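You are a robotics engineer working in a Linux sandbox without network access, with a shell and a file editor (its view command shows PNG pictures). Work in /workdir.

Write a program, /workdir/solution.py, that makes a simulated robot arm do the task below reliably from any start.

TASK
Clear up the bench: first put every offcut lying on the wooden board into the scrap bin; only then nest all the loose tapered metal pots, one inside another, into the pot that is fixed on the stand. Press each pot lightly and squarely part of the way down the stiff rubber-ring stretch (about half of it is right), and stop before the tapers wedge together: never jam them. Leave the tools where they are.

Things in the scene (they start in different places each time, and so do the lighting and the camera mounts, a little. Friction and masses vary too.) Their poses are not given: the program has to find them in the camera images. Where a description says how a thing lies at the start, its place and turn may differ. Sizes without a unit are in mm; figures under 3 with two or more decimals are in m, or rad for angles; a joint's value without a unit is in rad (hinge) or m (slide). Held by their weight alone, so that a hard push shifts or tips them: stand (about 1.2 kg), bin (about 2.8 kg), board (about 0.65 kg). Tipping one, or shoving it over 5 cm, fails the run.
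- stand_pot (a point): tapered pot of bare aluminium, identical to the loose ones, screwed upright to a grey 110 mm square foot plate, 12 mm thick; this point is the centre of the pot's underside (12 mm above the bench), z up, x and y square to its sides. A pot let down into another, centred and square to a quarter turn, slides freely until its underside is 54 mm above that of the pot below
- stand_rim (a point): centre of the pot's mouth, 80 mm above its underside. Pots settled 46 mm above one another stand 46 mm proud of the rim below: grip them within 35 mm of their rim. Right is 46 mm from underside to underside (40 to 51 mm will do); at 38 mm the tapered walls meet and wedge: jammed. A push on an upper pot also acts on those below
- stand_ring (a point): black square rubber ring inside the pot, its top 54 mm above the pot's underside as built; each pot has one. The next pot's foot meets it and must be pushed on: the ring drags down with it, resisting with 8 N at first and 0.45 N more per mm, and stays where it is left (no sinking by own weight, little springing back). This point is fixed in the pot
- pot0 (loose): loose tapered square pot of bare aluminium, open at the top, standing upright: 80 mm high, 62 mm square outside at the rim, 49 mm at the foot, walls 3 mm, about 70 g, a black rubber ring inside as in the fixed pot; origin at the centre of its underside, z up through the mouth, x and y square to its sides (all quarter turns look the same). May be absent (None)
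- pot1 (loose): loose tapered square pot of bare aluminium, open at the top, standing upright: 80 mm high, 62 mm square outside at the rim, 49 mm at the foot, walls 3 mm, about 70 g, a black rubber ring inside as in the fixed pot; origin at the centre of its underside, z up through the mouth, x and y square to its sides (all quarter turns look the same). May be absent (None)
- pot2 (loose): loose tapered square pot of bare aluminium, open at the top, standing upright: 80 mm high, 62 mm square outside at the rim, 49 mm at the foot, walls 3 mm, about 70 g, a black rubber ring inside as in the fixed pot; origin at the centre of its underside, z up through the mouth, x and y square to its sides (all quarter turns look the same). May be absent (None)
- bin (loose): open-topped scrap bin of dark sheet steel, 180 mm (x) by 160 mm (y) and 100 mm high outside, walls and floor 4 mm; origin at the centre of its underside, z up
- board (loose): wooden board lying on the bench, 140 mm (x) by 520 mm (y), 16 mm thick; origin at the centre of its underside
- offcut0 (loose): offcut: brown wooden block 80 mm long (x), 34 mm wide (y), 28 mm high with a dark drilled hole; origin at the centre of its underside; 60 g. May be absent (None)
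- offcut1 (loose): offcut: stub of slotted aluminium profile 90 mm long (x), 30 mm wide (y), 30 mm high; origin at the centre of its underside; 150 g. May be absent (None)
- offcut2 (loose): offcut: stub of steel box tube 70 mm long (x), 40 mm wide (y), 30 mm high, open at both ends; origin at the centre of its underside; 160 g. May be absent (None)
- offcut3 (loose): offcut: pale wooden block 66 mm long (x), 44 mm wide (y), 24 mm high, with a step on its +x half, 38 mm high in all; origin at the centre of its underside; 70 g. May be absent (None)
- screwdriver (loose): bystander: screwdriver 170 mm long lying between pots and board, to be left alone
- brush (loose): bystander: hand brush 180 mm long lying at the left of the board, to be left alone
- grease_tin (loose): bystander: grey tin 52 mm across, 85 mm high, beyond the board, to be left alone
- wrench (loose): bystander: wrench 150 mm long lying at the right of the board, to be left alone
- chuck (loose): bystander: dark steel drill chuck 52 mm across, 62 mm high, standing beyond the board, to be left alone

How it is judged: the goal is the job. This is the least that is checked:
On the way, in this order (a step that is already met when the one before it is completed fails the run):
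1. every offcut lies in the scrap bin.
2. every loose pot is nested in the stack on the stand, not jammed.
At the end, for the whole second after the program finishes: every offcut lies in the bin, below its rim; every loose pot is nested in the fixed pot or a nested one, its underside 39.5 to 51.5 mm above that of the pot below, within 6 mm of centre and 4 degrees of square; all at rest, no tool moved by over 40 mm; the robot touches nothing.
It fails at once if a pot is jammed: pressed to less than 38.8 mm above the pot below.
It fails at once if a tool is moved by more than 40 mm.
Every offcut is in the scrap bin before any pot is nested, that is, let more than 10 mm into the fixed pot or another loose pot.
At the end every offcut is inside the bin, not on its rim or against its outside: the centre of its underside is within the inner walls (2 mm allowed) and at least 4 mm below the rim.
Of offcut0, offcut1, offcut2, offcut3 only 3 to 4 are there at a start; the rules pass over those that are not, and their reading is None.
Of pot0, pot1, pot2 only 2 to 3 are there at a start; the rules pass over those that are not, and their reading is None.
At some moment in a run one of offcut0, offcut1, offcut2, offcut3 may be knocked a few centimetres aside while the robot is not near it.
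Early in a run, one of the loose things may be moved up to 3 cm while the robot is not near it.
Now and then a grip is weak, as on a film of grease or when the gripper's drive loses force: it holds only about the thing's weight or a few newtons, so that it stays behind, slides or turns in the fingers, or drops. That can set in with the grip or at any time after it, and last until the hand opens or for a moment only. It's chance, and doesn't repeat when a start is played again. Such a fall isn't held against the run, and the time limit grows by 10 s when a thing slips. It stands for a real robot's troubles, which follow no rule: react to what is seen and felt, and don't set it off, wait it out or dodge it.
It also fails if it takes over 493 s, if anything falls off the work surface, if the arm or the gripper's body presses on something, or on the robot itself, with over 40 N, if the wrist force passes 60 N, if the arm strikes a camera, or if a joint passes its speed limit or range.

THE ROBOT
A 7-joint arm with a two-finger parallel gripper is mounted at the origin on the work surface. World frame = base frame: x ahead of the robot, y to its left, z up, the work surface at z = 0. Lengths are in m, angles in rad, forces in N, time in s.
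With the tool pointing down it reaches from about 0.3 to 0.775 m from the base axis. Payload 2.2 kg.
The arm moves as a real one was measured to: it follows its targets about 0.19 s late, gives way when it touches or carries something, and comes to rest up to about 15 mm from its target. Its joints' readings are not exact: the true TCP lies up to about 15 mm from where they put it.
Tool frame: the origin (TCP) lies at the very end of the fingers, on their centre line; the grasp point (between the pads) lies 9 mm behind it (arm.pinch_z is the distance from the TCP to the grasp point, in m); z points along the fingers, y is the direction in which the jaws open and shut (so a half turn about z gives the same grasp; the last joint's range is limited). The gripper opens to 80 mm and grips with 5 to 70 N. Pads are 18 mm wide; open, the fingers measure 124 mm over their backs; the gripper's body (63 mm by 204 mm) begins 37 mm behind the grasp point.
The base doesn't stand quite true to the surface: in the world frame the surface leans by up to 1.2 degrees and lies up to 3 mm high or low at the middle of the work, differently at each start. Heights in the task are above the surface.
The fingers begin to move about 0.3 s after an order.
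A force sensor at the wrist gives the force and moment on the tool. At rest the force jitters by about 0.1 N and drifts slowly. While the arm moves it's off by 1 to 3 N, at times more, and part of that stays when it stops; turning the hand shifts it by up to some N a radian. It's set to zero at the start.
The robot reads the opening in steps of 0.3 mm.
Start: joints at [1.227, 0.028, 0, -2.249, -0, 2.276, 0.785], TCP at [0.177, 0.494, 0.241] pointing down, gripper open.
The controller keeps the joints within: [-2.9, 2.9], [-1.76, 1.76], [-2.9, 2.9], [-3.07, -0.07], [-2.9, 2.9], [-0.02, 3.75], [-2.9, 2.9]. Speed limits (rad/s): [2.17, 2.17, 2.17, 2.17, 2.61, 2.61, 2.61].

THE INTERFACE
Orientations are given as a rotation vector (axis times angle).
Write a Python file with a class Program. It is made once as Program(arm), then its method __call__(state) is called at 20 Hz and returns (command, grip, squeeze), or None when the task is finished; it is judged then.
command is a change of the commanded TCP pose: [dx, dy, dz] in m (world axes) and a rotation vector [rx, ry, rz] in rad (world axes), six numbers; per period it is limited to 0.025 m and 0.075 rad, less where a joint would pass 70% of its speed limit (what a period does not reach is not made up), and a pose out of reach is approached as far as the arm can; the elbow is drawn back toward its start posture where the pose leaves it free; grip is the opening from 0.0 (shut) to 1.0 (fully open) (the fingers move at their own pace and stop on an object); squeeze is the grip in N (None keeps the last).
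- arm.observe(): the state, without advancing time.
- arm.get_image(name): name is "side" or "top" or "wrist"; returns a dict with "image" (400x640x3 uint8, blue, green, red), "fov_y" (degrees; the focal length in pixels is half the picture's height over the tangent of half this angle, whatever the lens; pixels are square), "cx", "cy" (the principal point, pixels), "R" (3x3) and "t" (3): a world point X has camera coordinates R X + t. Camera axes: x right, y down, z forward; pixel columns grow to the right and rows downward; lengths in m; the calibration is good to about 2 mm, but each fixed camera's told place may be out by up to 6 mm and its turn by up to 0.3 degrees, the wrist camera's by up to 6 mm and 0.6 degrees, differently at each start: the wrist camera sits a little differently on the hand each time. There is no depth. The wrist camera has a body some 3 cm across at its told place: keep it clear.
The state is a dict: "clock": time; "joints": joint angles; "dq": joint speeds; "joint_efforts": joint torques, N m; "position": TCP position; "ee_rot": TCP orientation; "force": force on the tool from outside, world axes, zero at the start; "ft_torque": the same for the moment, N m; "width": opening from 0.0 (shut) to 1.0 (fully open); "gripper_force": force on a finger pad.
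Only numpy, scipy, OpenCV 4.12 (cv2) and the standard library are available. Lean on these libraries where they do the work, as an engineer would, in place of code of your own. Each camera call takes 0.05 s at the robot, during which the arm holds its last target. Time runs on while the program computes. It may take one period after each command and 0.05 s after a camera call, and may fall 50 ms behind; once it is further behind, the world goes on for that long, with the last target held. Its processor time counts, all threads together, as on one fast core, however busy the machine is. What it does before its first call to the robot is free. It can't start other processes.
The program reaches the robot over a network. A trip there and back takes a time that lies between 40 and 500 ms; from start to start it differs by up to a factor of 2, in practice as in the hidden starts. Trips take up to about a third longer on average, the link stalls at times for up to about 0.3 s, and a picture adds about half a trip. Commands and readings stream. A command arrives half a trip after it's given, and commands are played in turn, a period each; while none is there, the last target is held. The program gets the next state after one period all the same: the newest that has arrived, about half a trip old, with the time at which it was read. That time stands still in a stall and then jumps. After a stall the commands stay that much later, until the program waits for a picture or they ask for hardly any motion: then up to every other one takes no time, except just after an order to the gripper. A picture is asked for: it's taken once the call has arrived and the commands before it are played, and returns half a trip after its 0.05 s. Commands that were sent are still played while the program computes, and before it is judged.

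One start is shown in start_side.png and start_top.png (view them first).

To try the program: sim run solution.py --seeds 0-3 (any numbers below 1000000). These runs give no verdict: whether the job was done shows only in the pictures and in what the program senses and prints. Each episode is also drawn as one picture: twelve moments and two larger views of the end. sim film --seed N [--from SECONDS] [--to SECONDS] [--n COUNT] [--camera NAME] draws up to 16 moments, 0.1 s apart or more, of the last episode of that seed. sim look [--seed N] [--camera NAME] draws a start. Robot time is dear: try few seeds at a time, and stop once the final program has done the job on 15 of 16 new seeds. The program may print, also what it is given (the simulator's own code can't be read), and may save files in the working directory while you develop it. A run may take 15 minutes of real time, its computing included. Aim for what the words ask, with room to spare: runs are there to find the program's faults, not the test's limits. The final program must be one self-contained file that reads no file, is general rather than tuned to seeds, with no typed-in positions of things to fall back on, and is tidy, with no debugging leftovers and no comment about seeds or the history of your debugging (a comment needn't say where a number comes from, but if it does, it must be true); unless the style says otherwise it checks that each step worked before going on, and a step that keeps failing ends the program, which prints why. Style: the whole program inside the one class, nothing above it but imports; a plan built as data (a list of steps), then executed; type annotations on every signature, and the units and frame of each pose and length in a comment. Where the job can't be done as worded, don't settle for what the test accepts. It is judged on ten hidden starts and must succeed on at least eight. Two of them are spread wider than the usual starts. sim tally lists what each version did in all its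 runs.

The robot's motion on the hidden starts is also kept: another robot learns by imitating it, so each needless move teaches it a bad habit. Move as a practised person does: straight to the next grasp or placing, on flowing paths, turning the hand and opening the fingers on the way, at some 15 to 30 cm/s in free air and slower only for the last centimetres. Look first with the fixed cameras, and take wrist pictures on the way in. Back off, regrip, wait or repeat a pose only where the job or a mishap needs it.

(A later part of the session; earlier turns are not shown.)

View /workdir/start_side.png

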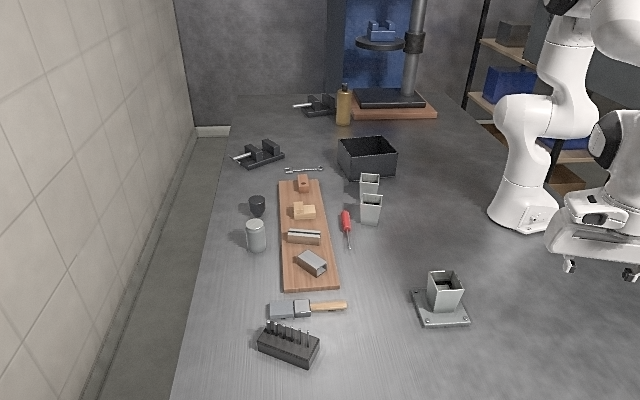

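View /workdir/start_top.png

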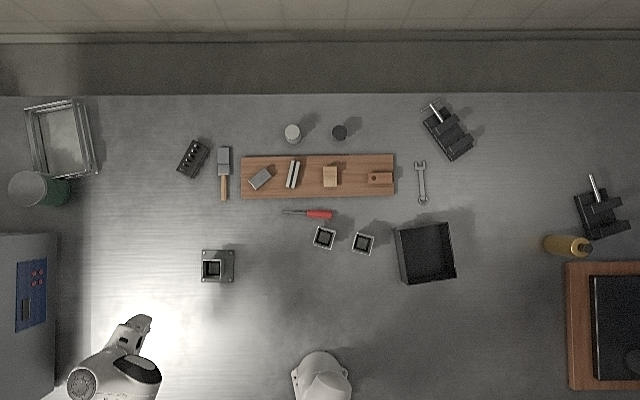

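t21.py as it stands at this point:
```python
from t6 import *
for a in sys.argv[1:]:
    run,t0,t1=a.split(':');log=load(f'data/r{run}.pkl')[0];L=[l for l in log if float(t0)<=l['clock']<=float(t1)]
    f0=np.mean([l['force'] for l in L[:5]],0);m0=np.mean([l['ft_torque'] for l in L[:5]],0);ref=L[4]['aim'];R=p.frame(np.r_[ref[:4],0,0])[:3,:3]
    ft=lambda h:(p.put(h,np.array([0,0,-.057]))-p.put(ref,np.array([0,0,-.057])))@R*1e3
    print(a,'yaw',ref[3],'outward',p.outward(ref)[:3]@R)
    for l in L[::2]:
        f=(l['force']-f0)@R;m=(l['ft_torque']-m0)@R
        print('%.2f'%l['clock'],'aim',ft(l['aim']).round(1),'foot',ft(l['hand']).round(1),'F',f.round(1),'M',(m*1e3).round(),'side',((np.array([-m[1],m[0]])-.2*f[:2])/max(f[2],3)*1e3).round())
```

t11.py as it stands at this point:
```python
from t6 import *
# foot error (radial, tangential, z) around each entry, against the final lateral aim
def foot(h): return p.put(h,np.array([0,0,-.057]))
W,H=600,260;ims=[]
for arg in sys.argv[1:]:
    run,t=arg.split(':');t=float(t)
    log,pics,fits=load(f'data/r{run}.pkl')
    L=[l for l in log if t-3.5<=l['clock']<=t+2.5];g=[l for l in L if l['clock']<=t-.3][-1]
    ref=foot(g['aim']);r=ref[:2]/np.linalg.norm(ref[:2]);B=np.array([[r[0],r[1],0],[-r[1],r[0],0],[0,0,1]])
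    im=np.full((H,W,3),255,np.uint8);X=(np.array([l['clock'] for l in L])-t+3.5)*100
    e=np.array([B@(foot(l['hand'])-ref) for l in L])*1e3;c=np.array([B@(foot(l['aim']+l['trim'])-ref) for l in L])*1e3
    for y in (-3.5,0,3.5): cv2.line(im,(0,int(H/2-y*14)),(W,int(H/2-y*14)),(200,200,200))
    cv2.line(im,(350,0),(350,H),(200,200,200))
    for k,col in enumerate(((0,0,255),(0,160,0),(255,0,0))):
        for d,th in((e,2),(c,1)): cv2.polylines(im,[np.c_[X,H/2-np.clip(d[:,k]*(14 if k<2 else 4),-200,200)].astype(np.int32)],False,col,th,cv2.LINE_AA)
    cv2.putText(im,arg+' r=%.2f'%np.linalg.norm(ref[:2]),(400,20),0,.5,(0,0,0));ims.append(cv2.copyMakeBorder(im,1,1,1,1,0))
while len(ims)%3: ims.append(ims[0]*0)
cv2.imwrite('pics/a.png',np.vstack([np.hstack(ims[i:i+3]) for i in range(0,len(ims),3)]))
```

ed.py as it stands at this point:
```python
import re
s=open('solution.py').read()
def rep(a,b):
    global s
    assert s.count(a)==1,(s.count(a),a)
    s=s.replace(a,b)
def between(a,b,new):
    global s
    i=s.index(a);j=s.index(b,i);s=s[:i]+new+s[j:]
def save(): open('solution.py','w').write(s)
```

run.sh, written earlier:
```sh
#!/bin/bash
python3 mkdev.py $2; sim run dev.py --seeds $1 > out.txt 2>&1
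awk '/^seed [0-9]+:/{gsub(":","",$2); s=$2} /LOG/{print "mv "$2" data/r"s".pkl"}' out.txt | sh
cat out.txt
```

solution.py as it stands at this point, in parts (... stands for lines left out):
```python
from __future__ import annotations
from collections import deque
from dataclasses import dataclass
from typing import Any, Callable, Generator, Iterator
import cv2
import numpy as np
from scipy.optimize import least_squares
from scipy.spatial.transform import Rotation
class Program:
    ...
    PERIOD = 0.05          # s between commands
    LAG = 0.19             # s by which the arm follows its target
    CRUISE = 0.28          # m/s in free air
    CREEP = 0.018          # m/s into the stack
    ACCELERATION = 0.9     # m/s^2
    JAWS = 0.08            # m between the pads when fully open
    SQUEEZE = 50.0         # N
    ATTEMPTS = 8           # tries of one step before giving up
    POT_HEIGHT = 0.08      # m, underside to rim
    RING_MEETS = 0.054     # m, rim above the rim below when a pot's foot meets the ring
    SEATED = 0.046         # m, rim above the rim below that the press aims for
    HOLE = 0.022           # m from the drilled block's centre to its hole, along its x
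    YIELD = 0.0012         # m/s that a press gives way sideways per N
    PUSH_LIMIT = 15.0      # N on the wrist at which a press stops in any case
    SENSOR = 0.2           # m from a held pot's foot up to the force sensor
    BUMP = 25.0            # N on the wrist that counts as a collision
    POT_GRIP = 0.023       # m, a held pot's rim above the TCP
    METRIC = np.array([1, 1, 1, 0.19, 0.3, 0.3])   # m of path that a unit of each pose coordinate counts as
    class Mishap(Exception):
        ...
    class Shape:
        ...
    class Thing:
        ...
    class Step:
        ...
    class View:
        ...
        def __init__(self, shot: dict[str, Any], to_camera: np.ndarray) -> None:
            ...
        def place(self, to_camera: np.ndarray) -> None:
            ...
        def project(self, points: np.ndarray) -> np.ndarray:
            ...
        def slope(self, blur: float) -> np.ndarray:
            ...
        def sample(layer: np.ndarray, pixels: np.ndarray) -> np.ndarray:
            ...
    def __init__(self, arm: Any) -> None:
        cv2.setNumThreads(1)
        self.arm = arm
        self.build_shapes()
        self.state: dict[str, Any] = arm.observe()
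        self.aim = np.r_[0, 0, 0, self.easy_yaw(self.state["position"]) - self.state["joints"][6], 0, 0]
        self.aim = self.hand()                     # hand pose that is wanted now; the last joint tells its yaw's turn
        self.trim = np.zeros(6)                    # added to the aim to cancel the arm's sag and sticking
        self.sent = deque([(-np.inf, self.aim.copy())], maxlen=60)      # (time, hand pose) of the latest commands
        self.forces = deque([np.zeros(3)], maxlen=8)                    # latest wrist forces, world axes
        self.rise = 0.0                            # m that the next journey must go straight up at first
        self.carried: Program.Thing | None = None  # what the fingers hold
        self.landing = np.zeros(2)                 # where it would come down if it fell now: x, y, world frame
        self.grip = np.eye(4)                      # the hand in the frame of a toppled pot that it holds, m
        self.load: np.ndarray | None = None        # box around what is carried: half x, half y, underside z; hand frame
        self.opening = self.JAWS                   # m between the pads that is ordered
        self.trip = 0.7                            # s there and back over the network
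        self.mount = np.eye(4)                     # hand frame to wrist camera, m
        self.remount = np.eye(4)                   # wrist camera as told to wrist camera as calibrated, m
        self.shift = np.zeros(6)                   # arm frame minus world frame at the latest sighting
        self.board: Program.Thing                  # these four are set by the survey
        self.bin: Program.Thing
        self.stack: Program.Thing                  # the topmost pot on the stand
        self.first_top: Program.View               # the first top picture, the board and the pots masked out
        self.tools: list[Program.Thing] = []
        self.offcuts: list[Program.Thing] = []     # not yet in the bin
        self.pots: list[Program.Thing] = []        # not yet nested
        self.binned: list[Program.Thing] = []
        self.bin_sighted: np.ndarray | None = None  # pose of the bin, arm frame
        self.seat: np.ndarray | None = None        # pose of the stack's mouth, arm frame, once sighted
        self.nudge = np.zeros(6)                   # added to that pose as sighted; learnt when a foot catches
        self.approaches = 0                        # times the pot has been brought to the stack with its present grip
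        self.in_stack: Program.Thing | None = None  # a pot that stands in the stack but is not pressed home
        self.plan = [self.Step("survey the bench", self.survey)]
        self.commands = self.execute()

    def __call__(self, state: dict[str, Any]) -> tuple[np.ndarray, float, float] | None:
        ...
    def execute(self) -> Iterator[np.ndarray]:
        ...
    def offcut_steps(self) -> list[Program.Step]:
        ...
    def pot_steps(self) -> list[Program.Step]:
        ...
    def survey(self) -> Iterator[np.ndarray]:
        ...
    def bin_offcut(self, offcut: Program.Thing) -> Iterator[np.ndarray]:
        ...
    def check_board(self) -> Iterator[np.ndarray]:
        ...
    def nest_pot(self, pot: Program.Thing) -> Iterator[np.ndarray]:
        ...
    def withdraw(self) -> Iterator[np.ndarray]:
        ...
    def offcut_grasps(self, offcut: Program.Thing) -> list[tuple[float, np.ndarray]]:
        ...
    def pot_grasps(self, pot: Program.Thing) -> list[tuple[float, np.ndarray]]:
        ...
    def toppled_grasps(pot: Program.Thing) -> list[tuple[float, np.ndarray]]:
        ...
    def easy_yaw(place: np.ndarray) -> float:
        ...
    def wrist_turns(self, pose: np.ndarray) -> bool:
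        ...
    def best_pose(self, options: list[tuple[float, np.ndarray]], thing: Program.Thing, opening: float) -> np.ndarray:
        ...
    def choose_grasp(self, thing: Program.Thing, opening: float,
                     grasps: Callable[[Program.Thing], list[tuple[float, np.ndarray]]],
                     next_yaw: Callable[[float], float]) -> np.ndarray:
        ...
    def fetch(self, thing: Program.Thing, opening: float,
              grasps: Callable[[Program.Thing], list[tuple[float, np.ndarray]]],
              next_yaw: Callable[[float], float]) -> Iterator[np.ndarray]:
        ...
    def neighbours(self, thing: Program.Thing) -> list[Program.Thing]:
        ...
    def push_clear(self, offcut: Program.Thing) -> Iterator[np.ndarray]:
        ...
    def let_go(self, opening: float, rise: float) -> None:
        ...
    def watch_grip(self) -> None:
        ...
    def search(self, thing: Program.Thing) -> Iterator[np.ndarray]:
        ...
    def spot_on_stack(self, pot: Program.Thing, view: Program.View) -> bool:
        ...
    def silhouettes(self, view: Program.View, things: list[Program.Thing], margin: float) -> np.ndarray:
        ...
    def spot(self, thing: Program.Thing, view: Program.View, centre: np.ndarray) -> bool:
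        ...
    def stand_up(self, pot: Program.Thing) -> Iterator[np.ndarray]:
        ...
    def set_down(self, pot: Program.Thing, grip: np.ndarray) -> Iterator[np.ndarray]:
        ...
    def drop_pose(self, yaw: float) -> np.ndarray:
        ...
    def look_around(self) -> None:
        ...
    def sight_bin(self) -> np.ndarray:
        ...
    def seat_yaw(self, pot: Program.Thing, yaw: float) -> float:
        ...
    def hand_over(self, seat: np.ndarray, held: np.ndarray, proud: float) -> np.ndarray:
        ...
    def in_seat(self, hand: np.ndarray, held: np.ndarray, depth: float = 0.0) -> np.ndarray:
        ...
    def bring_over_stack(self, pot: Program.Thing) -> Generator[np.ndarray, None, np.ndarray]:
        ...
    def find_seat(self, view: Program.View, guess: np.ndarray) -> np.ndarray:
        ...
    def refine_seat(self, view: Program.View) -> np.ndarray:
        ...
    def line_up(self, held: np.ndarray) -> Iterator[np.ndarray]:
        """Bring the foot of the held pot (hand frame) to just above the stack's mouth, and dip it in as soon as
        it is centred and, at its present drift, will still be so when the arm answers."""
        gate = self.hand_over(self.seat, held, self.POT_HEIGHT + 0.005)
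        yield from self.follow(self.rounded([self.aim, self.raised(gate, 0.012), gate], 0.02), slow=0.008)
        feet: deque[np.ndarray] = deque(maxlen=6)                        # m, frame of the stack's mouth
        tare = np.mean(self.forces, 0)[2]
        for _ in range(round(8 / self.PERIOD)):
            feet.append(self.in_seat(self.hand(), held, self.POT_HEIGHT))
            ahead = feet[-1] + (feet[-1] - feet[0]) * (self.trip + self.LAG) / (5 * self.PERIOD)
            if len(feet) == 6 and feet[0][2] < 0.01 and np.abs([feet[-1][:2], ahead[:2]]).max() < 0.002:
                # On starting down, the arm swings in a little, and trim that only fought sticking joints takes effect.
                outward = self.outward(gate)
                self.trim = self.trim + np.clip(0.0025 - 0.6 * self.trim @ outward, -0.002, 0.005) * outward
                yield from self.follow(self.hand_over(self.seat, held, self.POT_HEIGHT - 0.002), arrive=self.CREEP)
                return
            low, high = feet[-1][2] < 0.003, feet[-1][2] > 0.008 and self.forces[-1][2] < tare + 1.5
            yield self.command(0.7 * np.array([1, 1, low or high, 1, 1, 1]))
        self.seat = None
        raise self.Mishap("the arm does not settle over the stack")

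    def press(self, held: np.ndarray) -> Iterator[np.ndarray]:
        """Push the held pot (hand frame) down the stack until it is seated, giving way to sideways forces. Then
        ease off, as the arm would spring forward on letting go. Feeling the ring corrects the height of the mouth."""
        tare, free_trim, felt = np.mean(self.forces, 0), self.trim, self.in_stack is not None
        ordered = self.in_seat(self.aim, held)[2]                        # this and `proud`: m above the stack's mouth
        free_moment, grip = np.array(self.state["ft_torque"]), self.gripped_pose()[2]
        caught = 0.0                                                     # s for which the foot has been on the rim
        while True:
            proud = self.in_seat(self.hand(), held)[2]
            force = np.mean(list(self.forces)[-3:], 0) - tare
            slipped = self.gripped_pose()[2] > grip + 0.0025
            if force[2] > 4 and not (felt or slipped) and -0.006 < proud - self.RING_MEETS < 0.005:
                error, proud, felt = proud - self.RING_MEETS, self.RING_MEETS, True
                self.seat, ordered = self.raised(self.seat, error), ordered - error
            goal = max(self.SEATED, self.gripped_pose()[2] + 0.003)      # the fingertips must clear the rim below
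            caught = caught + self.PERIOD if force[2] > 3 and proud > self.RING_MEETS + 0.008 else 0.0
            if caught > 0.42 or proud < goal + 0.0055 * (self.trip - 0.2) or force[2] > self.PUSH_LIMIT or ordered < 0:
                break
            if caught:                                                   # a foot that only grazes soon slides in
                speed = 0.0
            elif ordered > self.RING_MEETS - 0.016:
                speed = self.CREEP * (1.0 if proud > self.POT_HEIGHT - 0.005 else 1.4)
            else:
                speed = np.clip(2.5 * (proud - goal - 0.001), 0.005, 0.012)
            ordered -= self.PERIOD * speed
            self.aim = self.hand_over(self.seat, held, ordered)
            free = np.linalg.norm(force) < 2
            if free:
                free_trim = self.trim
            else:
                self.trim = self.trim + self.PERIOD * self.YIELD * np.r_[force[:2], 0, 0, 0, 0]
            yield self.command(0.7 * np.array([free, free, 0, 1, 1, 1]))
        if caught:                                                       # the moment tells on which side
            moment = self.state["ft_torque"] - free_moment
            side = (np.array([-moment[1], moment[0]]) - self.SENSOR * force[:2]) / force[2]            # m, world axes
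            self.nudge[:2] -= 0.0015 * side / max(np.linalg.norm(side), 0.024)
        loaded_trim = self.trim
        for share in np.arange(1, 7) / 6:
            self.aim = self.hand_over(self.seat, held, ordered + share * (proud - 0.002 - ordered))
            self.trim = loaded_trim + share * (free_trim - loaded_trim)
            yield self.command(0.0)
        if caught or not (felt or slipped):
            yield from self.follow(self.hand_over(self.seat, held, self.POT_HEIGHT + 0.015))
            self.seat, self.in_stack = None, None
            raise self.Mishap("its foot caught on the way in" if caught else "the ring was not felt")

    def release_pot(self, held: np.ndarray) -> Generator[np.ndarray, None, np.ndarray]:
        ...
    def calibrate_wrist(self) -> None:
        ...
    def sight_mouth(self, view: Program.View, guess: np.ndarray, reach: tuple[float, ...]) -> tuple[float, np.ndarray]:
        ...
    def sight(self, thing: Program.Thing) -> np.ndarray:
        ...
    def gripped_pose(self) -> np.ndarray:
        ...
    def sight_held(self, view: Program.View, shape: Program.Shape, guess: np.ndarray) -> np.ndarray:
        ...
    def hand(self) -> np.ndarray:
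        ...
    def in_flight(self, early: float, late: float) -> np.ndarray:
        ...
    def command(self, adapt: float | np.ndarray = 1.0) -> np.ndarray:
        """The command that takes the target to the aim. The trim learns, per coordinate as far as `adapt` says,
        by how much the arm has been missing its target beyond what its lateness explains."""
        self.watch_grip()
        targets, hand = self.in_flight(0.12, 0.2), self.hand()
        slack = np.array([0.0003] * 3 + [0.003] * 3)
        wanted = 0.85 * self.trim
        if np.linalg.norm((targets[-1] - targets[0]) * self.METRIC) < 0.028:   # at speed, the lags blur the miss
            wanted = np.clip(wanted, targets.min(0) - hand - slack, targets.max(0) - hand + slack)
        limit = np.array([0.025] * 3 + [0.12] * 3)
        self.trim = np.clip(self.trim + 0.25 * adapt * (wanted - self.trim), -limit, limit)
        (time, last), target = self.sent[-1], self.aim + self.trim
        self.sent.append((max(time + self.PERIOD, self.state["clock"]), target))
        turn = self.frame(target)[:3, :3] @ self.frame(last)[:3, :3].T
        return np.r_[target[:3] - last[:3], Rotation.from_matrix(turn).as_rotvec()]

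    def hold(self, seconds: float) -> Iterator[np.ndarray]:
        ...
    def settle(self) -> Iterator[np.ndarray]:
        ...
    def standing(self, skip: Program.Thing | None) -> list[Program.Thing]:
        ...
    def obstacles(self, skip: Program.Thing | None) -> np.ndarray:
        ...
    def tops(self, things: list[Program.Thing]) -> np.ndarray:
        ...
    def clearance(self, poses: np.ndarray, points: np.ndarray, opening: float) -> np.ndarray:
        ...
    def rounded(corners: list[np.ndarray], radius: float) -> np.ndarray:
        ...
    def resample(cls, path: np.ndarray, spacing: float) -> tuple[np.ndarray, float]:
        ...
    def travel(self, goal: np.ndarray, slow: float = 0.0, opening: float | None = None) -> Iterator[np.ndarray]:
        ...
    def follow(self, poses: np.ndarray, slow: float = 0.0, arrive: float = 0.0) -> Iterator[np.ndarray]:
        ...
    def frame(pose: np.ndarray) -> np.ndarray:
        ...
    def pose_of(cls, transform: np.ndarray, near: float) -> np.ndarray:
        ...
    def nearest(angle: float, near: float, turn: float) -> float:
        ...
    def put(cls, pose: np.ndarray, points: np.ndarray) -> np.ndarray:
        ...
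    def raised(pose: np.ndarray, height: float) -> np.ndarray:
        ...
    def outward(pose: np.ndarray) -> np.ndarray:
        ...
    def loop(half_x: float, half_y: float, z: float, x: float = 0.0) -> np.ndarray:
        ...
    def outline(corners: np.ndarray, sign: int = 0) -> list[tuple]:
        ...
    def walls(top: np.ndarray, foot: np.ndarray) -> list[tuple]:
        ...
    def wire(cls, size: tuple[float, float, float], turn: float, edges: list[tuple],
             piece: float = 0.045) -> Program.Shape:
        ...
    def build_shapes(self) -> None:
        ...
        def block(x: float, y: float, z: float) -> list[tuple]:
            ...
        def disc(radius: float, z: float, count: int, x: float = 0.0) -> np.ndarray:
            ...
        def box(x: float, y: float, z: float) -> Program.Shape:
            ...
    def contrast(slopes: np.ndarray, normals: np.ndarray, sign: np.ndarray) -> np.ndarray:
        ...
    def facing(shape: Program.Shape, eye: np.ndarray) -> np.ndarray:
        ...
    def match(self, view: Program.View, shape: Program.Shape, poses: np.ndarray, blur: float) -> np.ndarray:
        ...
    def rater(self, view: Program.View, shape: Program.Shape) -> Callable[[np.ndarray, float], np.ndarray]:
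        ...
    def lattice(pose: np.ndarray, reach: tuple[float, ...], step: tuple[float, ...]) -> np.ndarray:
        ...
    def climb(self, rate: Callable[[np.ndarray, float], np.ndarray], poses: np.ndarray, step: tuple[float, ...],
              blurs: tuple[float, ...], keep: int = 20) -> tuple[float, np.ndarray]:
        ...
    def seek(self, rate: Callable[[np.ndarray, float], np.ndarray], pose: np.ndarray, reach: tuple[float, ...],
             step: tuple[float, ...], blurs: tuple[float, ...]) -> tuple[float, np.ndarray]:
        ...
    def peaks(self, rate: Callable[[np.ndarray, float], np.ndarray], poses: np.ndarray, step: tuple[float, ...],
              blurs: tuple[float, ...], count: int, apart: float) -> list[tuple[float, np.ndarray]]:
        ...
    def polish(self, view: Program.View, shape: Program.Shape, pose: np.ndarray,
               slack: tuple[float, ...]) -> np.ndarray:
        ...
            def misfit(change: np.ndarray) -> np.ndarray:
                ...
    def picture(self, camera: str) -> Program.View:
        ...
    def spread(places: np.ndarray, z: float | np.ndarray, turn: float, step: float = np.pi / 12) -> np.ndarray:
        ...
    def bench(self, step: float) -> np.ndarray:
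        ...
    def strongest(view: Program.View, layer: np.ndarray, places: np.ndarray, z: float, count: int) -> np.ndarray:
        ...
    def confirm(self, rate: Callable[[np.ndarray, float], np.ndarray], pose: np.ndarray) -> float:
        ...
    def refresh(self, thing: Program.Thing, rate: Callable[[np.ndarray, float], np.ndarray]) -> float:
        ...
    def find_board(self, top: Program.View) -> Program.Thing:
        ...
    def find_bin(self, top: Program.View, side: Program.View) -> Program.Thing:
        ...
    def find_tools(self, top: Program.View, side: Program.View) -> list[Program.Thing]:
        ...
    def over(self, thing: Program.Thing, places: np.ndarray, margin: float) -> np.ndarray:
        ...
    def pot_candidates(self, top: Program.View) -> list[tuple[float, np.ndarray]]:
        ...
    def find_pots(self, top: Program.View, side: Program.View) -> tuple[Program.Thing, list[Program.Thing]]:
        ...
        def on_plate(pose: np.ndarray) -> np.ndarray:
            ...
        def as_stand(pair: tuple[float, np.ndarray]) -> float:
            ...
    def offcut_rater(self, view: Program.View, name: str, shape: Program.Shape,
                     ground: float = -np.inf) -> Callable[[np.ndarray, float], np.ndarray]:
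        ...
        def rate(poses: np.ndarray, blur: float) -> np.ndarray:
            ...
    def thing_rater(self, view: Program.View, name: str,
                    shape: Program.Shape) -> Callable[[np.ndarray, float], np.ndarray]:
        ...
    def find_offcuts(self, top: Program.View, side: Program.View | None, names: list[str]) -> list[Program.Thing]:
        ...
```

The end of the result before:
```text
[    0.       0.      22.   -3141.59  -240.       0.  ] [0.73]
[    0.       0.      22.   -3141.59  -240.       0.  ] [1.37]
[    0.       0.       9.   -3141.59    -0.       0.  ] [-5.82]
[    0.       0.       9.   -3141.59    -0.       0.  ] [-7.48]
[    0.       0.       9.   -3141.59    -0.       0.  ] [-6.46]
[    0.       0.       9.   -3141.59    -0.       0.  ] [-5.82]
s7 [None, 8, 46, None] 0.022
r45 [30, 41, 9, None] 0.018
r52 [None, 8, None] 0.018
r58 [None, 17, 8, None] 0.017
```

```bash
cd /workdir; ./run.sh 111; sim film --seed 111 --from 21.5 --to 35 --n 16 --camera wrist
```

```text
seed 111: ran (107.42 s, 2.4 s of it while the program computed)
  peaks (forces smoothed over 0.04 s; joint_speed as a share of its limit): {'wrist_N': 13.11, 'joint_speed': 0.68}
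    Found 3 loose pots and the profile, stepped block, drilled block, tube.
      2.1 s  done: survey the bench
        [5.6] sight tube [  6.4  -3.7   6.9  11.6 -36.6 -25.7]
     11.3 s  done: bin the tube
        [14.0] sight stepped block [ -1.5  -1.3   0.2   5.8 -18.4  -7.2]
     19.0 s  done: bin the stepped block
        [21.9] sight drilled block [ -9.8 -45.9   1.9 -91.2 -16.3  -2.1]
        [23.6] sight drilled block [ -1.5  -0.   -1.   -1.   -8.  -12.7]
     26.9 s  bin the drilled block: it lay too close to another for the fingers
        [30.1] sight drilled block [  3.4  -5.1  -0.7 -17.   -4.5   0.5]
     35.1 s  done: bin the drilled block
        [38.3] sight profile [ -0.8  -0.4  -1.8  25.7 -60.1  -6. ]
     43.3 s  done: bin the profile
     44.0 s  done: check that the board is clear
        [47.4] mouth 0.52 [ -3.1   0.2   3.3   6.1 -14.5  11.2]
        [51.4] held [-2.4 -0.1 21.   5.1 29.9 14.7] w 21.8 r 0.46
        [51.4] mouth 0.64 [-6.1  0.7  1.3  1.9 -1.6 -0.4]
        [54.8] gate after 3.5 [ 0.1 -1.4  3.8]
        [59.3] press 4.9s entry [2.4 0.6] ring +0.7 end [ 2.1 -2.8 47.9] F rad,tan,z [-1.2  1.4 12.8] peak [-1.   1.1 13.3]
        [60.2] held [-2.5 -0.2 21.   5.9 40.7 16.2] w 21.9 r 0.51
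    With pot 3 the stack has grown by 46.1 mm.
     60.2 s  done: nest pot 3
        [62.9] mouth 0.57 [  4.6   2.1  -2.8 -48.9 -12.2 -16.7]
        [67.4] held [  4.   -0.   21.6  -1.7 -12.8   7.7] w 21.8 r 0.48
        [67.4] refine [-1.562  1.629] r 0.53 trip 0.41
        [71.2] gate after 3.8 [ 0.2 -1.6  2.8]
        [75.6] press 4.8s entry [2.  0.9] ring +0.2 end [ 1.   0.7 47.4] F rad,tan,z [-0.1 -0.3 12.3] peak [ 0.   0.1 12.6]
        [76.3] held [  4.   -0.   21.7  -1.4 -13.6  10. ] w 21.9 r 0.53
    With pot 1 the stack has grown by 46.2 mm.
     76.3 s  done: nest pot 1
        [79.9] mouth 0.57 [ -0.6   1.1  -1.1   6.5 -14.2   0.2]
        [85.2] held [ 3.4 -0.  20.7 -1.4 -7.6 15.4] w 21.8 r 0.51
        [85.2] refine [-0.545  0.064] r 0.52 trip 0.41
        [88.9] gate after 3.7 [ 0.3 -1.7  4. ]
        [91.0] press 2.4s entry [3.9 1.8] ring +nan end [ 2.4  1.6 70.8] F rad,tan,z [ 0.3 -0.1  0.6] peak [-1.5 -0.1  8.5]
     91.0 s  nest pot 2: its foot caught on the way in
        [93.1] held [ 3.4 -0.  20.8 -3.1 -5.6 13.5] w 21.8 r 0.49
        [93.1] mouth 0.62 [-0.8 -2.4 -0.8 -7.5 -0.9 -1. ]
        [95.9] gate after 2.8 [-0.8  0.5  4.6]
        [99.8] press 4.3s entry [0.6 0.4] ring +2.0 end [ 1.9  1.  49.3] F rad,tan,z [-0.9 -0.8 11. ] peak [-1.  -0.6 11.7]
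        [100.6] held [ 3.4 -0.1 20.8 -4.3 -0.4 18.2] w 21.9 r 0.53
    With pot 2 the stack has grown by 46.8 mm.
    100.6 s  done: nest pot 2
    101.4 s  done: withdraw
    END 101.4
1 run
picture: /workdir/pics/part_6_111.png
```

View /workdir/pics/part_6_111.png

```bash
cd /workdir; python3 t21.py 111:88.4:91.6; python3 t11.py 111:54.8 111:71.2 111:88.9 111:95.9 100:40.6 100:55.8 100:63.4 105:43 105:55.4
```

View /workdir/pics/a.png

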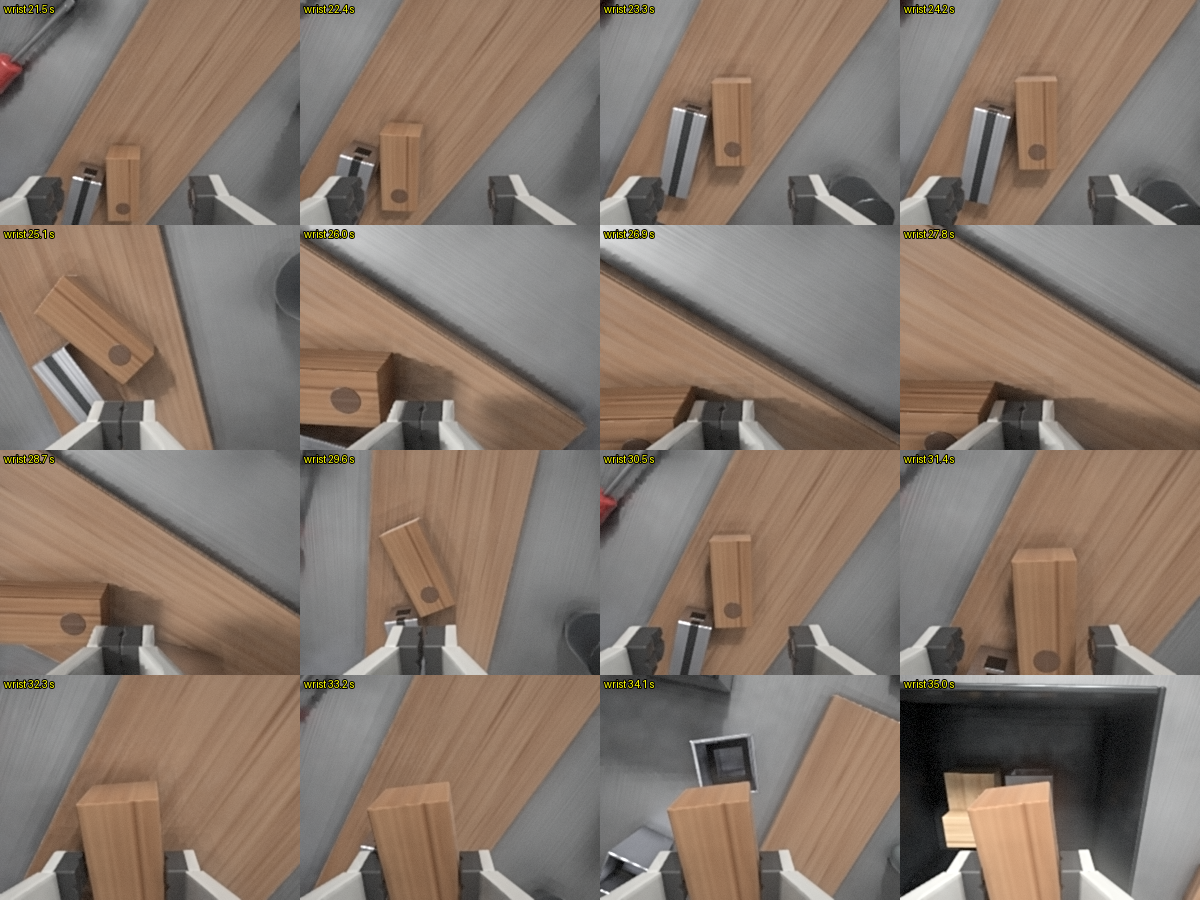

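```text
111:88.4:91.6 yaw 1.7762721431952107 outward [-0.84 -0.54  0.  ]
88.44 aim [0. 0. 0.] foot [-0.1 -2.5 -2.4] F [-0.2  0.2 -0. ] M [-6. -3.  1.] side [ 12. -13.]
88.55 aim [0. 0. 0.] foot [ 0.2 -2.2 -2.3] F [ 0.1 -0.   0.1] M [-5. -6.  6.] side [-5. -1.]
88.65 aim [0. 0. 0.] foot [ 0.3 -2.  -2.1] F [ 0.1 -0.1 -0.1] M [ 1.  4. -4.] side [-8.  6.]
88.74 aim [-0.  -0.  -2.9] foot [ 0.4 -1.9 -1.7] F [ 0.2 -0.1  0. ] M [-8. -3.  4.] side [-11.   3.]
88.84 aim [-0. -0. -7.] foot [ 0.3 -1.8 -1.2] F [ 0.   0.2 -0.2] M [-12. -14.   3.] side [  2. -18.]
88.94 aim [-0.  -0.  -8.8] foot [ 0.3 -1.6 -0.8] F [-0.3 -0.1 -0.2] M [-17.  -1.   2.] side [19.  0.]
89.05 aim [ -0.   -0.  -10.6] foot [ 0.3 -1.4 -0.4] F [-0.1  0.   0. ] M [-8. -8. -2.] side [11. -3.]
89.14 aim [ -0.   -0.  -12.4] foot [ 0.3 -1.2 -0.2] F [-0.1  0.  -0.1] M [-14. -13. -10.] side [12. -7.]
89.25 aim [ -0.   -0.  -14.2] foot [ 0.3 -1.  -0.2] F [ 0.2  0.1 -0.3] M [ -0. -29.   2.] side [-4. -8.]
89.35 aim [ -0.  -0. -16.] foot [ 0.5 -0.8 -0.5] F [-0.2  0.1  0.1] M [-34.   8.   3.] side [ 13. -18.]
89.45 aim [ -0.   -0.  -17.8] foot [ 1.9  0.3 -2.3] F [ 0.3 -0.1 -0. ] M [-15. -12.   4.] side [-14.   2.]
89.55 aim [ -0.   -0.  -19.6] foot [ 3.1  1.2 -4.6] F [ 0.   0.1 -0.2] M [ -9. -10.   1.] side [ 3. -9.]
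89.65 aim [ -0.   -0.  -21.4] foot [ 3.9  1.8 -6.5] F [0.1 0.3 0.3] M [  0. -24.   1.] side [  3. -20.]
89.74 aim [ -0.   -0.  -23.2] foot [ 3.7  1.9 -7.1] F [-0.3  0.1  2.8] M [  37. -113.   13.] side [55.  4.]
89.85 aim [ -0.  -0. -25.] foot [ 3.4  1.8 -7.1] F [0.3 0.1 2.8] M [ 102. -205.   19.] side [45. 26.]
89.94 aim [ -0.   -0.  -25.9] foot [ 3.2  1.7 -7.3] F [0.2 0.4 3.8] M [ 160. -277.   26.] side [61. 20.]
90.04 aim [ -0.   -0.  -25.9] foot [ 2.9  1.6 -7.5] F [0.3 0.5 5.1] M [ 211. -367.   23.] side [61. 20.]
90.15 aim [ -0.   -0.  -25.9] foot [ 2.5  1.6 -7.7] F [0.7 0.7 5.9] M [ 274. -477.   35.] side [57. 24.]
90.25 aim [ -0.   -0.  -25.9] foot [ 2.1  1.5 -7.9] F [1.3 1.  7. ] M [ 321. -573.   38.] side [45. 19.]
90.34 aim [ -0.   -0.  -23.3] foot [ 1.8  1.4 -8. ] F [1.2 1.  7.9] M [ 354. -645.   45.] side [51. 20.]
90.45 aim [ -0.  -0. -18.] foot [ 1.5  1.4 -8.2] F [1.5 1.2 8.9] M [ 397. -717.   53.] side [48. 19.]
90.55 aim [ -0.   -0.  -12.7] foot [  1.6   1.4 -11.1] F [-0.5  0.2  0.2] M [-28.   1.   3.] side [ 30. -26.]
90.65 aim [-0.  -0.  -8.6] foot [  3.    1.8 -17.1] F [ 0.   0.1 -0. ] M [-75.  77. -14.] side [-26. -34.]
90.75 aim [-0. -0. -0.] foot [  3.    1.6 -20.5] F [-0.7 -0.2  0. ] M [-116.  178.  -35.] side [ -9. -24.]
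90.85 aim [0.  0.  8.6] foot [  2.9   1.7 -21.3] F [-0.6 -0.5  0.2] M [-111.  134.  -18.] side [-5. -6.]
90.95 aim [ 0.  0. 10.] foot [  2.8   1.7 -21.4] F [-0.7 -0.5  0.2] M [-91. 134. -19.] side [3. 6.]
91.05 aim [ 0.  0. 10.] foot [  2.6   1.6 -20.9] F [-0.3 -0.5 -0.6] M [-46.  72. -10.] side [-4. 16.]
91.15 aim [ 0.  0. 10.] foot [  1.8   0.8 -18.5] F [-0.1 -0.1 -0.3] M [-17. -29.   3.] side [18. -2.]
91.24 aim [ 0.  0. 10.] foot [  0.8  -0.2 -15.3] F [-0.1  0.4 -0.1] M [-13. -41.  -1.] side [ 22. -33.]
91.35 aim [ 0.  0. 10.] foot [ -0.9  -1.6 -10.2] F [ 0.1  0.2 -0.8] M [ -5. -29.  -2.] side [  4. -16.]
91.44 aim [ 0.  0. 10.] foot [-1.9 -2.3 -4.2] F [-0.  -0.1  0.2] M [ -1. -37.   7.] side [15.  6.]
91.55 aim [ 0.  0. 10.] foot [-2.7 -2.8  2. ] F [ 0.2 -0.3  0.5] M [-14. -40.   3.] side [ 2. 14.]
```

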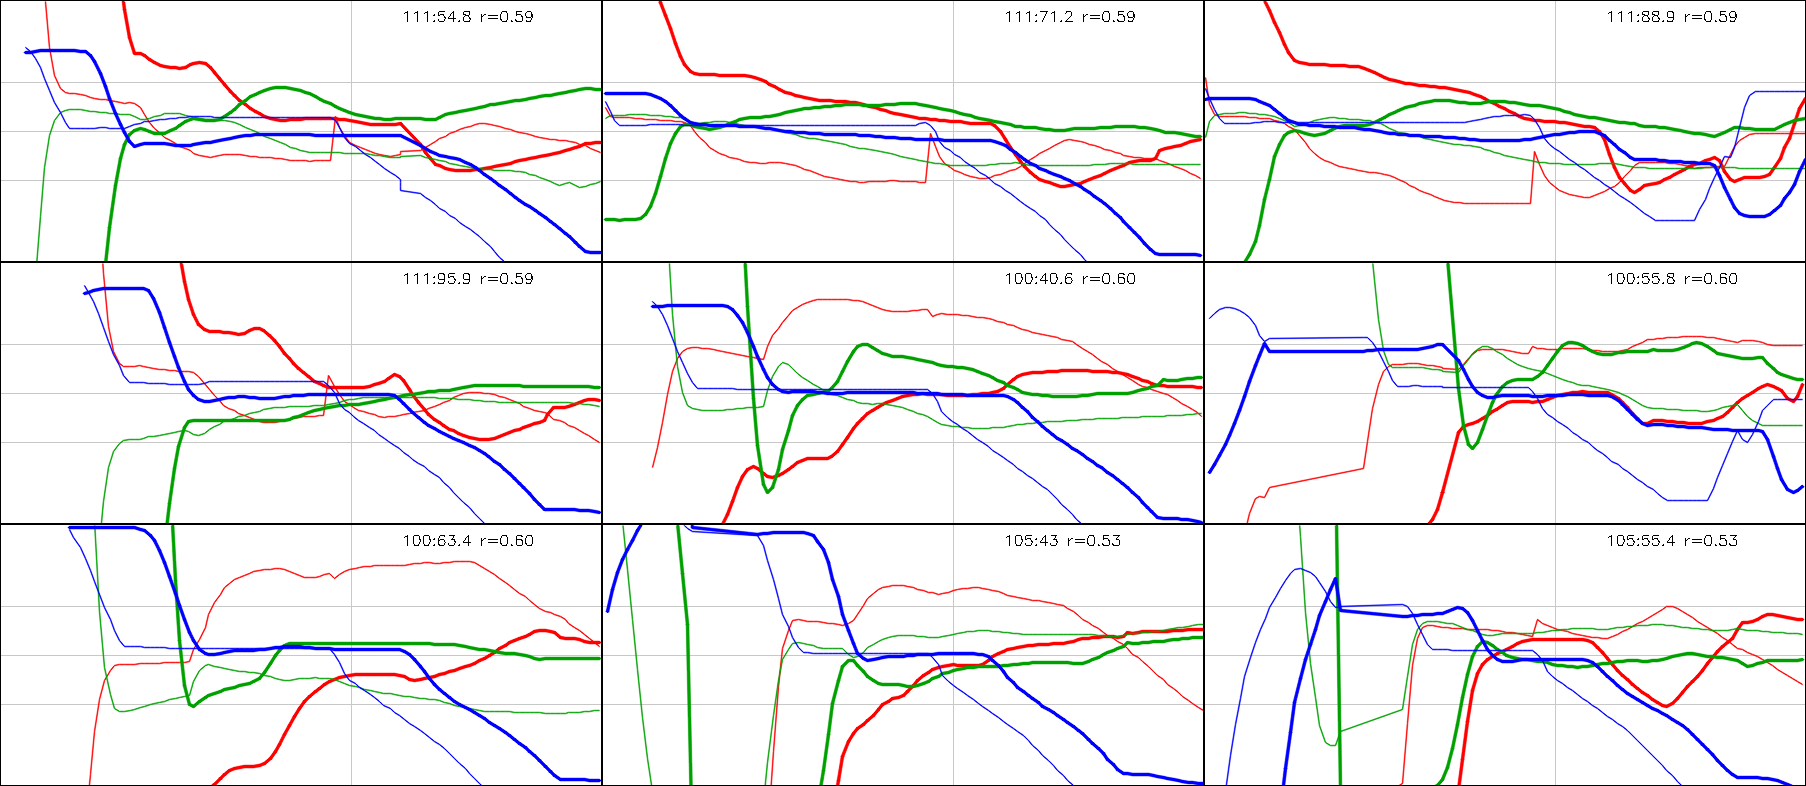

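```bash
cd /workdir; python3 - <<'E'
from ed import *
rep('''        self.sent = deque([(-np.inf, self.aim.copy())], maxlen=60)      # (time''','''        self.trim_kept = 0.0                       # s on the clock until which the trim does not learn
        self.sent = deque([(-np.inf, self.aim.copy())], maxlen=60)      # (time''')
rep('''-0.002, 0.005) * outward
''','''-0.002, 0.005) * outward
                self.trim_kept = self.state["clock"] + self.trip + self.LAG
''')
rep('''        self.trim = np.clip(self.trim + 0.25 * adapt * (wanted - self.trim), -limit, limit)
''','''        if self.state["clock"] > self.trim_kept:
            self.trim = np.clip(self.trim + 0.25 * adapt * (wanted - self.trim), -limit, limit)
''')
between('''            if caught > 0.42 or''','''            elif ordered > self.RING_MEETS - 0.016''','''            seated = proud < goal + 0.0055 * (self.trip - 0.2)           # the commands under way do the rest
            if seated or caught > self.trip + 0.9 or force[2] > self.PUSH_LIMIT or ordered < 0:
                break
            if caught:                                                   # ease off and slide away from that side
                moment = self.state["ft_torque"] - free_moment
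                side = np.r_[np.array([-moment[1], moment[0]]) - self.SENSOR * force[:2], 0, 0, 0, 0] / force[2]
                side /= max(np.linalg.norm(side), 0.024)
                self.trim = self.trim - self.PERIOD * 0.012 * side * (caught < 0.5)
                speed = -0.01 * (caught < 0.5)
''')
between('''        if caught:                                                       # the moment tells''','''        loaded_trim = self.trim''','')
rep('''        if caught or not (felt or slipped):
''','''        if caught or not (felt or slipped):
            self.nudge -= 0.0015 * side
''')
rep('''        caught = 0.0                                                     # s for which the foot has been on the rim
''','''        caught, side = 0.0, np.zeros(6)            # s for which the foot has been on the rim; on which side, world axes
''')
save()
E
grep -n "def press" -A52 solution.py; awk 'length>120' solution.py; ./run.sh 100,111,53
```

```text
593:    def press(self, held: np.ndarray) -> Iterator[np.ndarray]:
594-        """Push the held pot (hand frame) down the stack until it is seated, giving way to sideways forces. Then
595-        ease off, as the arm would spring forward on letting go. Feeling the ring corrects the height of the mouth."""
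596-        tare, free_trim, felt = np.mean(self.forces, 0), self.trim, self.in_stack is not None
597-        ordered = self.in_seat(self.aim, held)[2]                        # this and `proud`: m above the stack's mouth
598-        free_moment, grip = np.array(self.state["ft_torque"]), self.gripped_pose()[2]
599-        caught, side = 0.0, np.zeros(6)            # s for which the foot has been on the rim; on which side, world axes
600-        while True:
601-            proud = self.in_seat(self.hand(), held)[2]
602-            force = np.mean(list(self.forces)[-3:], 0) - tare
603-            slipped = self.gripped_pose()[2] > grip + 0.0025
604-            if force[2] > 4 and not (felt or slipped) and -0.006 < proud - self.RING_MEETS < 0.005:
605-                error, proud, felt = proud - self.RING_MEETS, self.RING_MEETS, True
606-                self.seat, ordered = self.raised(self.seat, error), ordered - error
607-            goal = max(self.SEATED, self.gripped_pose()[2] + 0.003)      # the fingertips must clear the rim below
608-            caught = caught + self.PERIOD if force[2] > 3 and proud > self.RING_MEETS + 0.008 else 0.0
609-            seated = proud < goal + 0.0055 * (self.trip - 0.2)           # the commands under way do the rest
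610-            if seated or caught > self.trip + 0.9 or force[2] > self.PUSH_LIMIT or ordered < 0:
611-                break
612-            if caught:                                                   # ease off and slide away from that side
613-                moment = self.state["ft_torque"] - free_moment
614-                side = np.r_[np.array([-moment[1], moment[0]]) - self.SENSOR * force[:2], 0, 0, 0, 0] / force[2]
615-                side /= max(np.linalg.norm(side), 0.024)
616-                self.trim = self.trim - self.PERIOD * 0.012 * side * (caught < 0.5)
617-                speed = -0.01 * (caught < 0.5)
618-            elif ordered > self.RING_MEETS - 0.016:
619-                speed = self.CREEP * (1.0 if proud > self.POT_HEIGHT - 0.005 else 1.4)
620-            else:
621-                speed = np.clip(2.5 * (proud - goal - 0.001), 0.005, 0.012)
622-            ordered -= self.PERIOD * speed
623-            self.aim = self.hand_over(self.seat, held, ordered)
624-            free = np.linalg.norm(force) < 2
625-            if free:
626-                free_trim = self.trim
627-            else:
628-                self.trim = self.trim + self.PERIOD * self.YIELD * np.r_[force[:2], 0, 0, 0, 0]
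629-            yield self.command(0.7 * np.array([free, free, 0, 1, 1, 1]))
630-        loaded_trim = self.trim
631-        for share in np.arange(1, 7) / 6:
632-            self.aim = self.hand_over(self.seat, held, ordered + share * (proud - 0.002 - ordered))
633-            self.trim = loaded_trim + share * (free_trim - loaded_trim)
634-            yield self.command(0.0)
635-        if caught or not (felt or slipped):
636-            self.nudge -= 0.0015 * side
637-            yield from self.follow(self.hand_over(self.seat, held, self.POT_HEIGHT + 0.015))
638-            self.seat, self.in_stack = None, None
639-            raise self.Mishap("its foot caught on the way in" if caught else "the ring was not felt")
640-
641-    def release_pot(self, held: np.ndarray) -> Generator[np.ndarray, None, np.ndarray]:
642-        """Let go of the pot, last seen at `held` (hand frame); returns the pose of its mouth, arm frame."""
643-        guess = np.r_[held[:2], self.gripped_pose()[2], held[3:]]
644-        self.let_go(self.JAWS, guess[2] + 0.008)
645-        yield self.command(0.0)
seed 100: ran (69.15 s, 1.39 s of it while the program computed)
  peaks (forces smoothed over 0.04 s; joint_speed as a share of its limit): {'wrist_N': 13.03, 'joint_speed': 0.53}
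    Found 2 loose pots and the profile, stepped block, tube.
      2.5 s  done: survey the bench
        [5.8] sight stepped block [ 12.3   4.   10.2  21.   18.4 -12. ]
     11.7 s  done: bin the stepped block
        [14.3] sight profile [ -1.6 -10.7 -10.    3.5 -12.6 -16.5]
     19.1 s  done: bin the profile
        [22.4] sight tube [ -3.    2.2   6.5 -14.2  12.1 -14.8]
     27.5 s  done: bin the tube
     28.3 s  done: check that the board is clear
        [32.2] mouth 0.49 [ -3.2  -0.8 -11.4 122.4 -12.1  -3.9]
        [37.6] held [ -0.8  -0.4  38.5   1.8  11.2 -47.8] w 35.8 r 0.32
        [37.6] mouth 0.58 [ -4.4   1.3   7.6 -16.9  -5.5   6.5]
        [40.8] gate after 3.2 [-1.6  0.7  3.2]
        [44.6] press 4.2s entry [-1.5 -1.2] ring +3.3 end [-0.8  0.2 50.9] F rad,tan,z [-1.4  0.4 12.7] peak [-1.3  0.4 13.6]
        [45.5] held [ -1.3  -0.2  35.1  -1.5  13.8 -48.3] w 35.8 r 0.38
    With pot 2 the stack has grown by 42.5 mm.
     45.5 s  done: nest pot 2
        [48.9] mouth 0.56 [  3.6   5.2   1.9 -15.2 -20.6   2. ]
        [53.7] held [ -2.8  -0.2  23.3  -3.5   7.1 -24.5] w 23.4 r 0.42
        [53.7] refine [1.437 0.882] r 0.50 trip 0.49
        [55.8] gate after 2.0 [-2.2  0.4  4.3]
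        [61.0] press 5.7s entry [-3.6 -0.5] ring -0.2 end [ 0.8  0.4 47.6] F rad,tan,z [-3.2  0.2 12.1] peak [-2.5  0.6 12.5]
        [62.0] held [ -2.8  -0.1  23.3  -6.6   9.  -32.3] w 23.5 r 0.42
    With pot 1 the stack has grown by 45.0 mm.
     62.0 s  done: nest pot 1
     62.8 s  done: withdraw
    END 62.8
seed 111: ran (101.09 s, 2.29 s of it while the program computed)
  peaks (forces smoothed over 0.04 s; joint_speed as a share of its limit): {'wrist_N': 13.53, 'joint_speed': 0.69}
    Found 3 loose pots and the profile, stepped block, drilled block, tube.
      2.2 s  done: survey the bench
        [5.6] sight tube [  6.5  -3.6   6.9  11.5 -33.7 -28.6]
     11.3 s  done: bin the tube
        [14.1] sight stepped block [ -1.6  -1.5   0.3   6.4 -16.9  -6.7]
     19.1 s  done: bin the stepped block
        [22.1] sight drilled block [ -9.6 -46.    1.8 -93.4 -18.   -4.1]
        [23.6] sight drilled block [-1.8  0.1 -1.1  2.4 -7.6 -4.9]
     26.9 s  bin the drilled block: it lay too close to another for the fingers
        [30.1] sight drilled block [  3.4  -5.   -1.  -17.8  -7.   -0.3]
     35.1 s  done: bin the drilled block
        [38.3] sight profile [ -0.4  -0.4  -1.6  26.8 -59.8  -6.4]
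     43.3 s  done: bin the profile
     44.0 s  done: check that the board is clear
        [47.5] mouth 0.51 [ -2.7   0.2   3.4   6.3 -14.8  11.3]
        [51.5] held [-2.9 -0.  21.   5.6 17.8  7. ] w 21.8 r 0.44
        [51.5] mouth 0.65 [-6.1  0.6  1.3  1.8 -1.9 -0.5]
        [54.9] gate after 3.4 [ 0.1 -1.4  3.8]
        [59.5] press 4.9s entry [ 0.4 -0.9] ring +0.4 end [ 0.9 -3.4 47.8] F rad,tan,z [-0.   0.8 13.2] peak [ 0.4  0.8 13.9]
        [60.3] held [-3.  -0.2 21.1  4.5 35.5  9.1] w 21.9 r 0.46
    With pot 3 the stack has grown by 45.3 mm.
     60.3 s  done: nest pot 3
        [63.1] mouth 0.58 [  4.6   2.1  -2.8 -48.5 -11.6 -17.7]
        [67.6] held [ 5.2 -0.2 30.8  2.   5.2 39.5] w 31.1 r 0.51
        [67.6] refine [-1.604  2.311] r 0.55 trip 0.40
        [71.5] gate after 3.9 [ 0.4 -1.6  3.2]
        [76.2] press 5.0s entry [ 0.7 -0.6] ring +0.2 end [ 1.  -0.  47.3] F rad,tan,z [ 0.2  0.2 12.6] peak [ 0.5  0.1 13. ]
        [76.9] held [ 5.2 -0.1 30.9  1.7  5.1 41.3] w 31.2 r 0.51
    With pot 1 the stack has grown by 46.7 mm.
     76.9 s  done: nest pot 1
        [80.6] mouth 0.57 [ -0.6   1.   -1.2   6.3 -14.8   1.9]
        [85.8] held [ 3.6 -0.  20.8 -2.  -7.1 14.8] w 21.8 r 0.48
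        [85.8] refine [-1.01   0.693] r 0.52 trip 0.40
        [89.5] gate after 3.7 [ 0.3 -1.5  3.6]
        [93.6] press 4.5s entry [2.5 0.6] ring +0.5 end [ 0.6  0.8 47.7] F rad,tan,z [-0.9  0.1 11.3] peak [-0.5  0.1 11.5]
        [94.3] held [ 3.5 -0.  20.9 -4.7 -1.3 19.7] w 21.9 r 0.54
    With pot 2 the stack has grown by 46.7 mm.
     94.3 s  done: nest pot 2
     95.1 s  done: withdraw
    END 95.1
seed 53: ran (85.19 s, 1.7 s of it while the program computed)
  peaks (forces smoothed over 0.04 s; joint_speed as a share of its limit): {'wrist_N': 14.14, 'joint_speed': 0.55}
    Found 3 loose pots and the profile, drilled block, tube.
      2.3 s  done: survey the bench
        [6.0] sight profile [  8.8  -4.4   3.9   4.4 -44.3  -7.3]
     11.8 s  done: bin the profile
        [14.4] sight drilled block [ -2.4  -0.2   0.4  -2.7 -28.4   1.3]
     19.2 s  done: bin the drilled block
        [22.2] sight tube [ -1.4  -0.3   3.9  14.3 -30.4   0.9]
     27.2 s  done: bin the tube
     27.9 s  done: check that the board is clear
        [31.1] mouth 0.63 [  0.5   4.9   0.3 -92.6 -25.9  15.6]
        [35.6] held [-4.2 -0.2 22.4 -6.1 24.7 -9.8] w 23.4 r 0.53
        [35.6] mouth 0.64 [-7.9 -0.6  3.8 25.6 -2.5 -0.8]
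        [39.5] gate after 4.0 [ 0.3 -1.6  3.9]
        [43.9] press 4.7s entry [ 0.  -1.2] ring +0.7 end [ 0.6 -2.9 48.3] F rad,tan,z [-0.6  1.2 13.9] peak [-0.6  1.4 14.6]
        [44.7] held [ -4.3  -0.2  22.4  -5.3  30.2 -10.2] w 23.4 r 0.50
    With pot 2 the stack has grown by 45.9 mm.
     44.7 s  done: nest pot 2
        [47.9] mouth 0.54 [  3.1  -1.8  -0.7 103.7 -12.6  14.6]
        [52.7] held [ 1.  -0.1 21.1  5.5 14.6  6.8] w 21.8 r 0.48
        [52.7] refine [-1.872  1.171] r 0.44 trip 0.47
        [55.0] gate after 2.3 [-1.2 -0.3  3. ]
        [58.9] press 4.2s entry [-0.3 -0.3] ring -0.0 end [ 0.9  0.2 47.8] F rad,tan,z [-1.  -0.1 11. ] peak [-1.  -0.2 11.8]
        [59.8] held [ 0.9 -0.1 21.1  3.4 22.9  9.6] w 21.9 r 0.51
    With pot 3 the stack has grown by 45.2 mm.
     59.8 s  done: nest pot 3
        [63.4] mouth 0.65 [ 1.1  2.8 -1.1 21.9 -3.3 -5.7]
        [68.5] held [ 3.7  0.1 15.4  2.9 -4.9 -0.3] w 20.7 r 0.47
        [68.5] refine [-1.363 -0.173] r 0.45 trip 0.47
        [72.1] gate after 3.6 [-0.9  0.   4.6]
        [76.7] press 5.0s entry [2.6 1.6] ring -2.4 end [ 0.9 -1.1 45.1] F rad,tan,z [-0.4  0.2 11.2] peak [-0.2  0.2 11.9]
        [77.7] held [ 4.4 -0.1 17.1  4.3  5.  -0.4] w 20.3 r 0.46
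    With pot 1 the stack has grown by 45.5 mm.
     77.7 s  done: nest pot 1
     78.5 s  done: withdraw
    END 78.5
3 run
```

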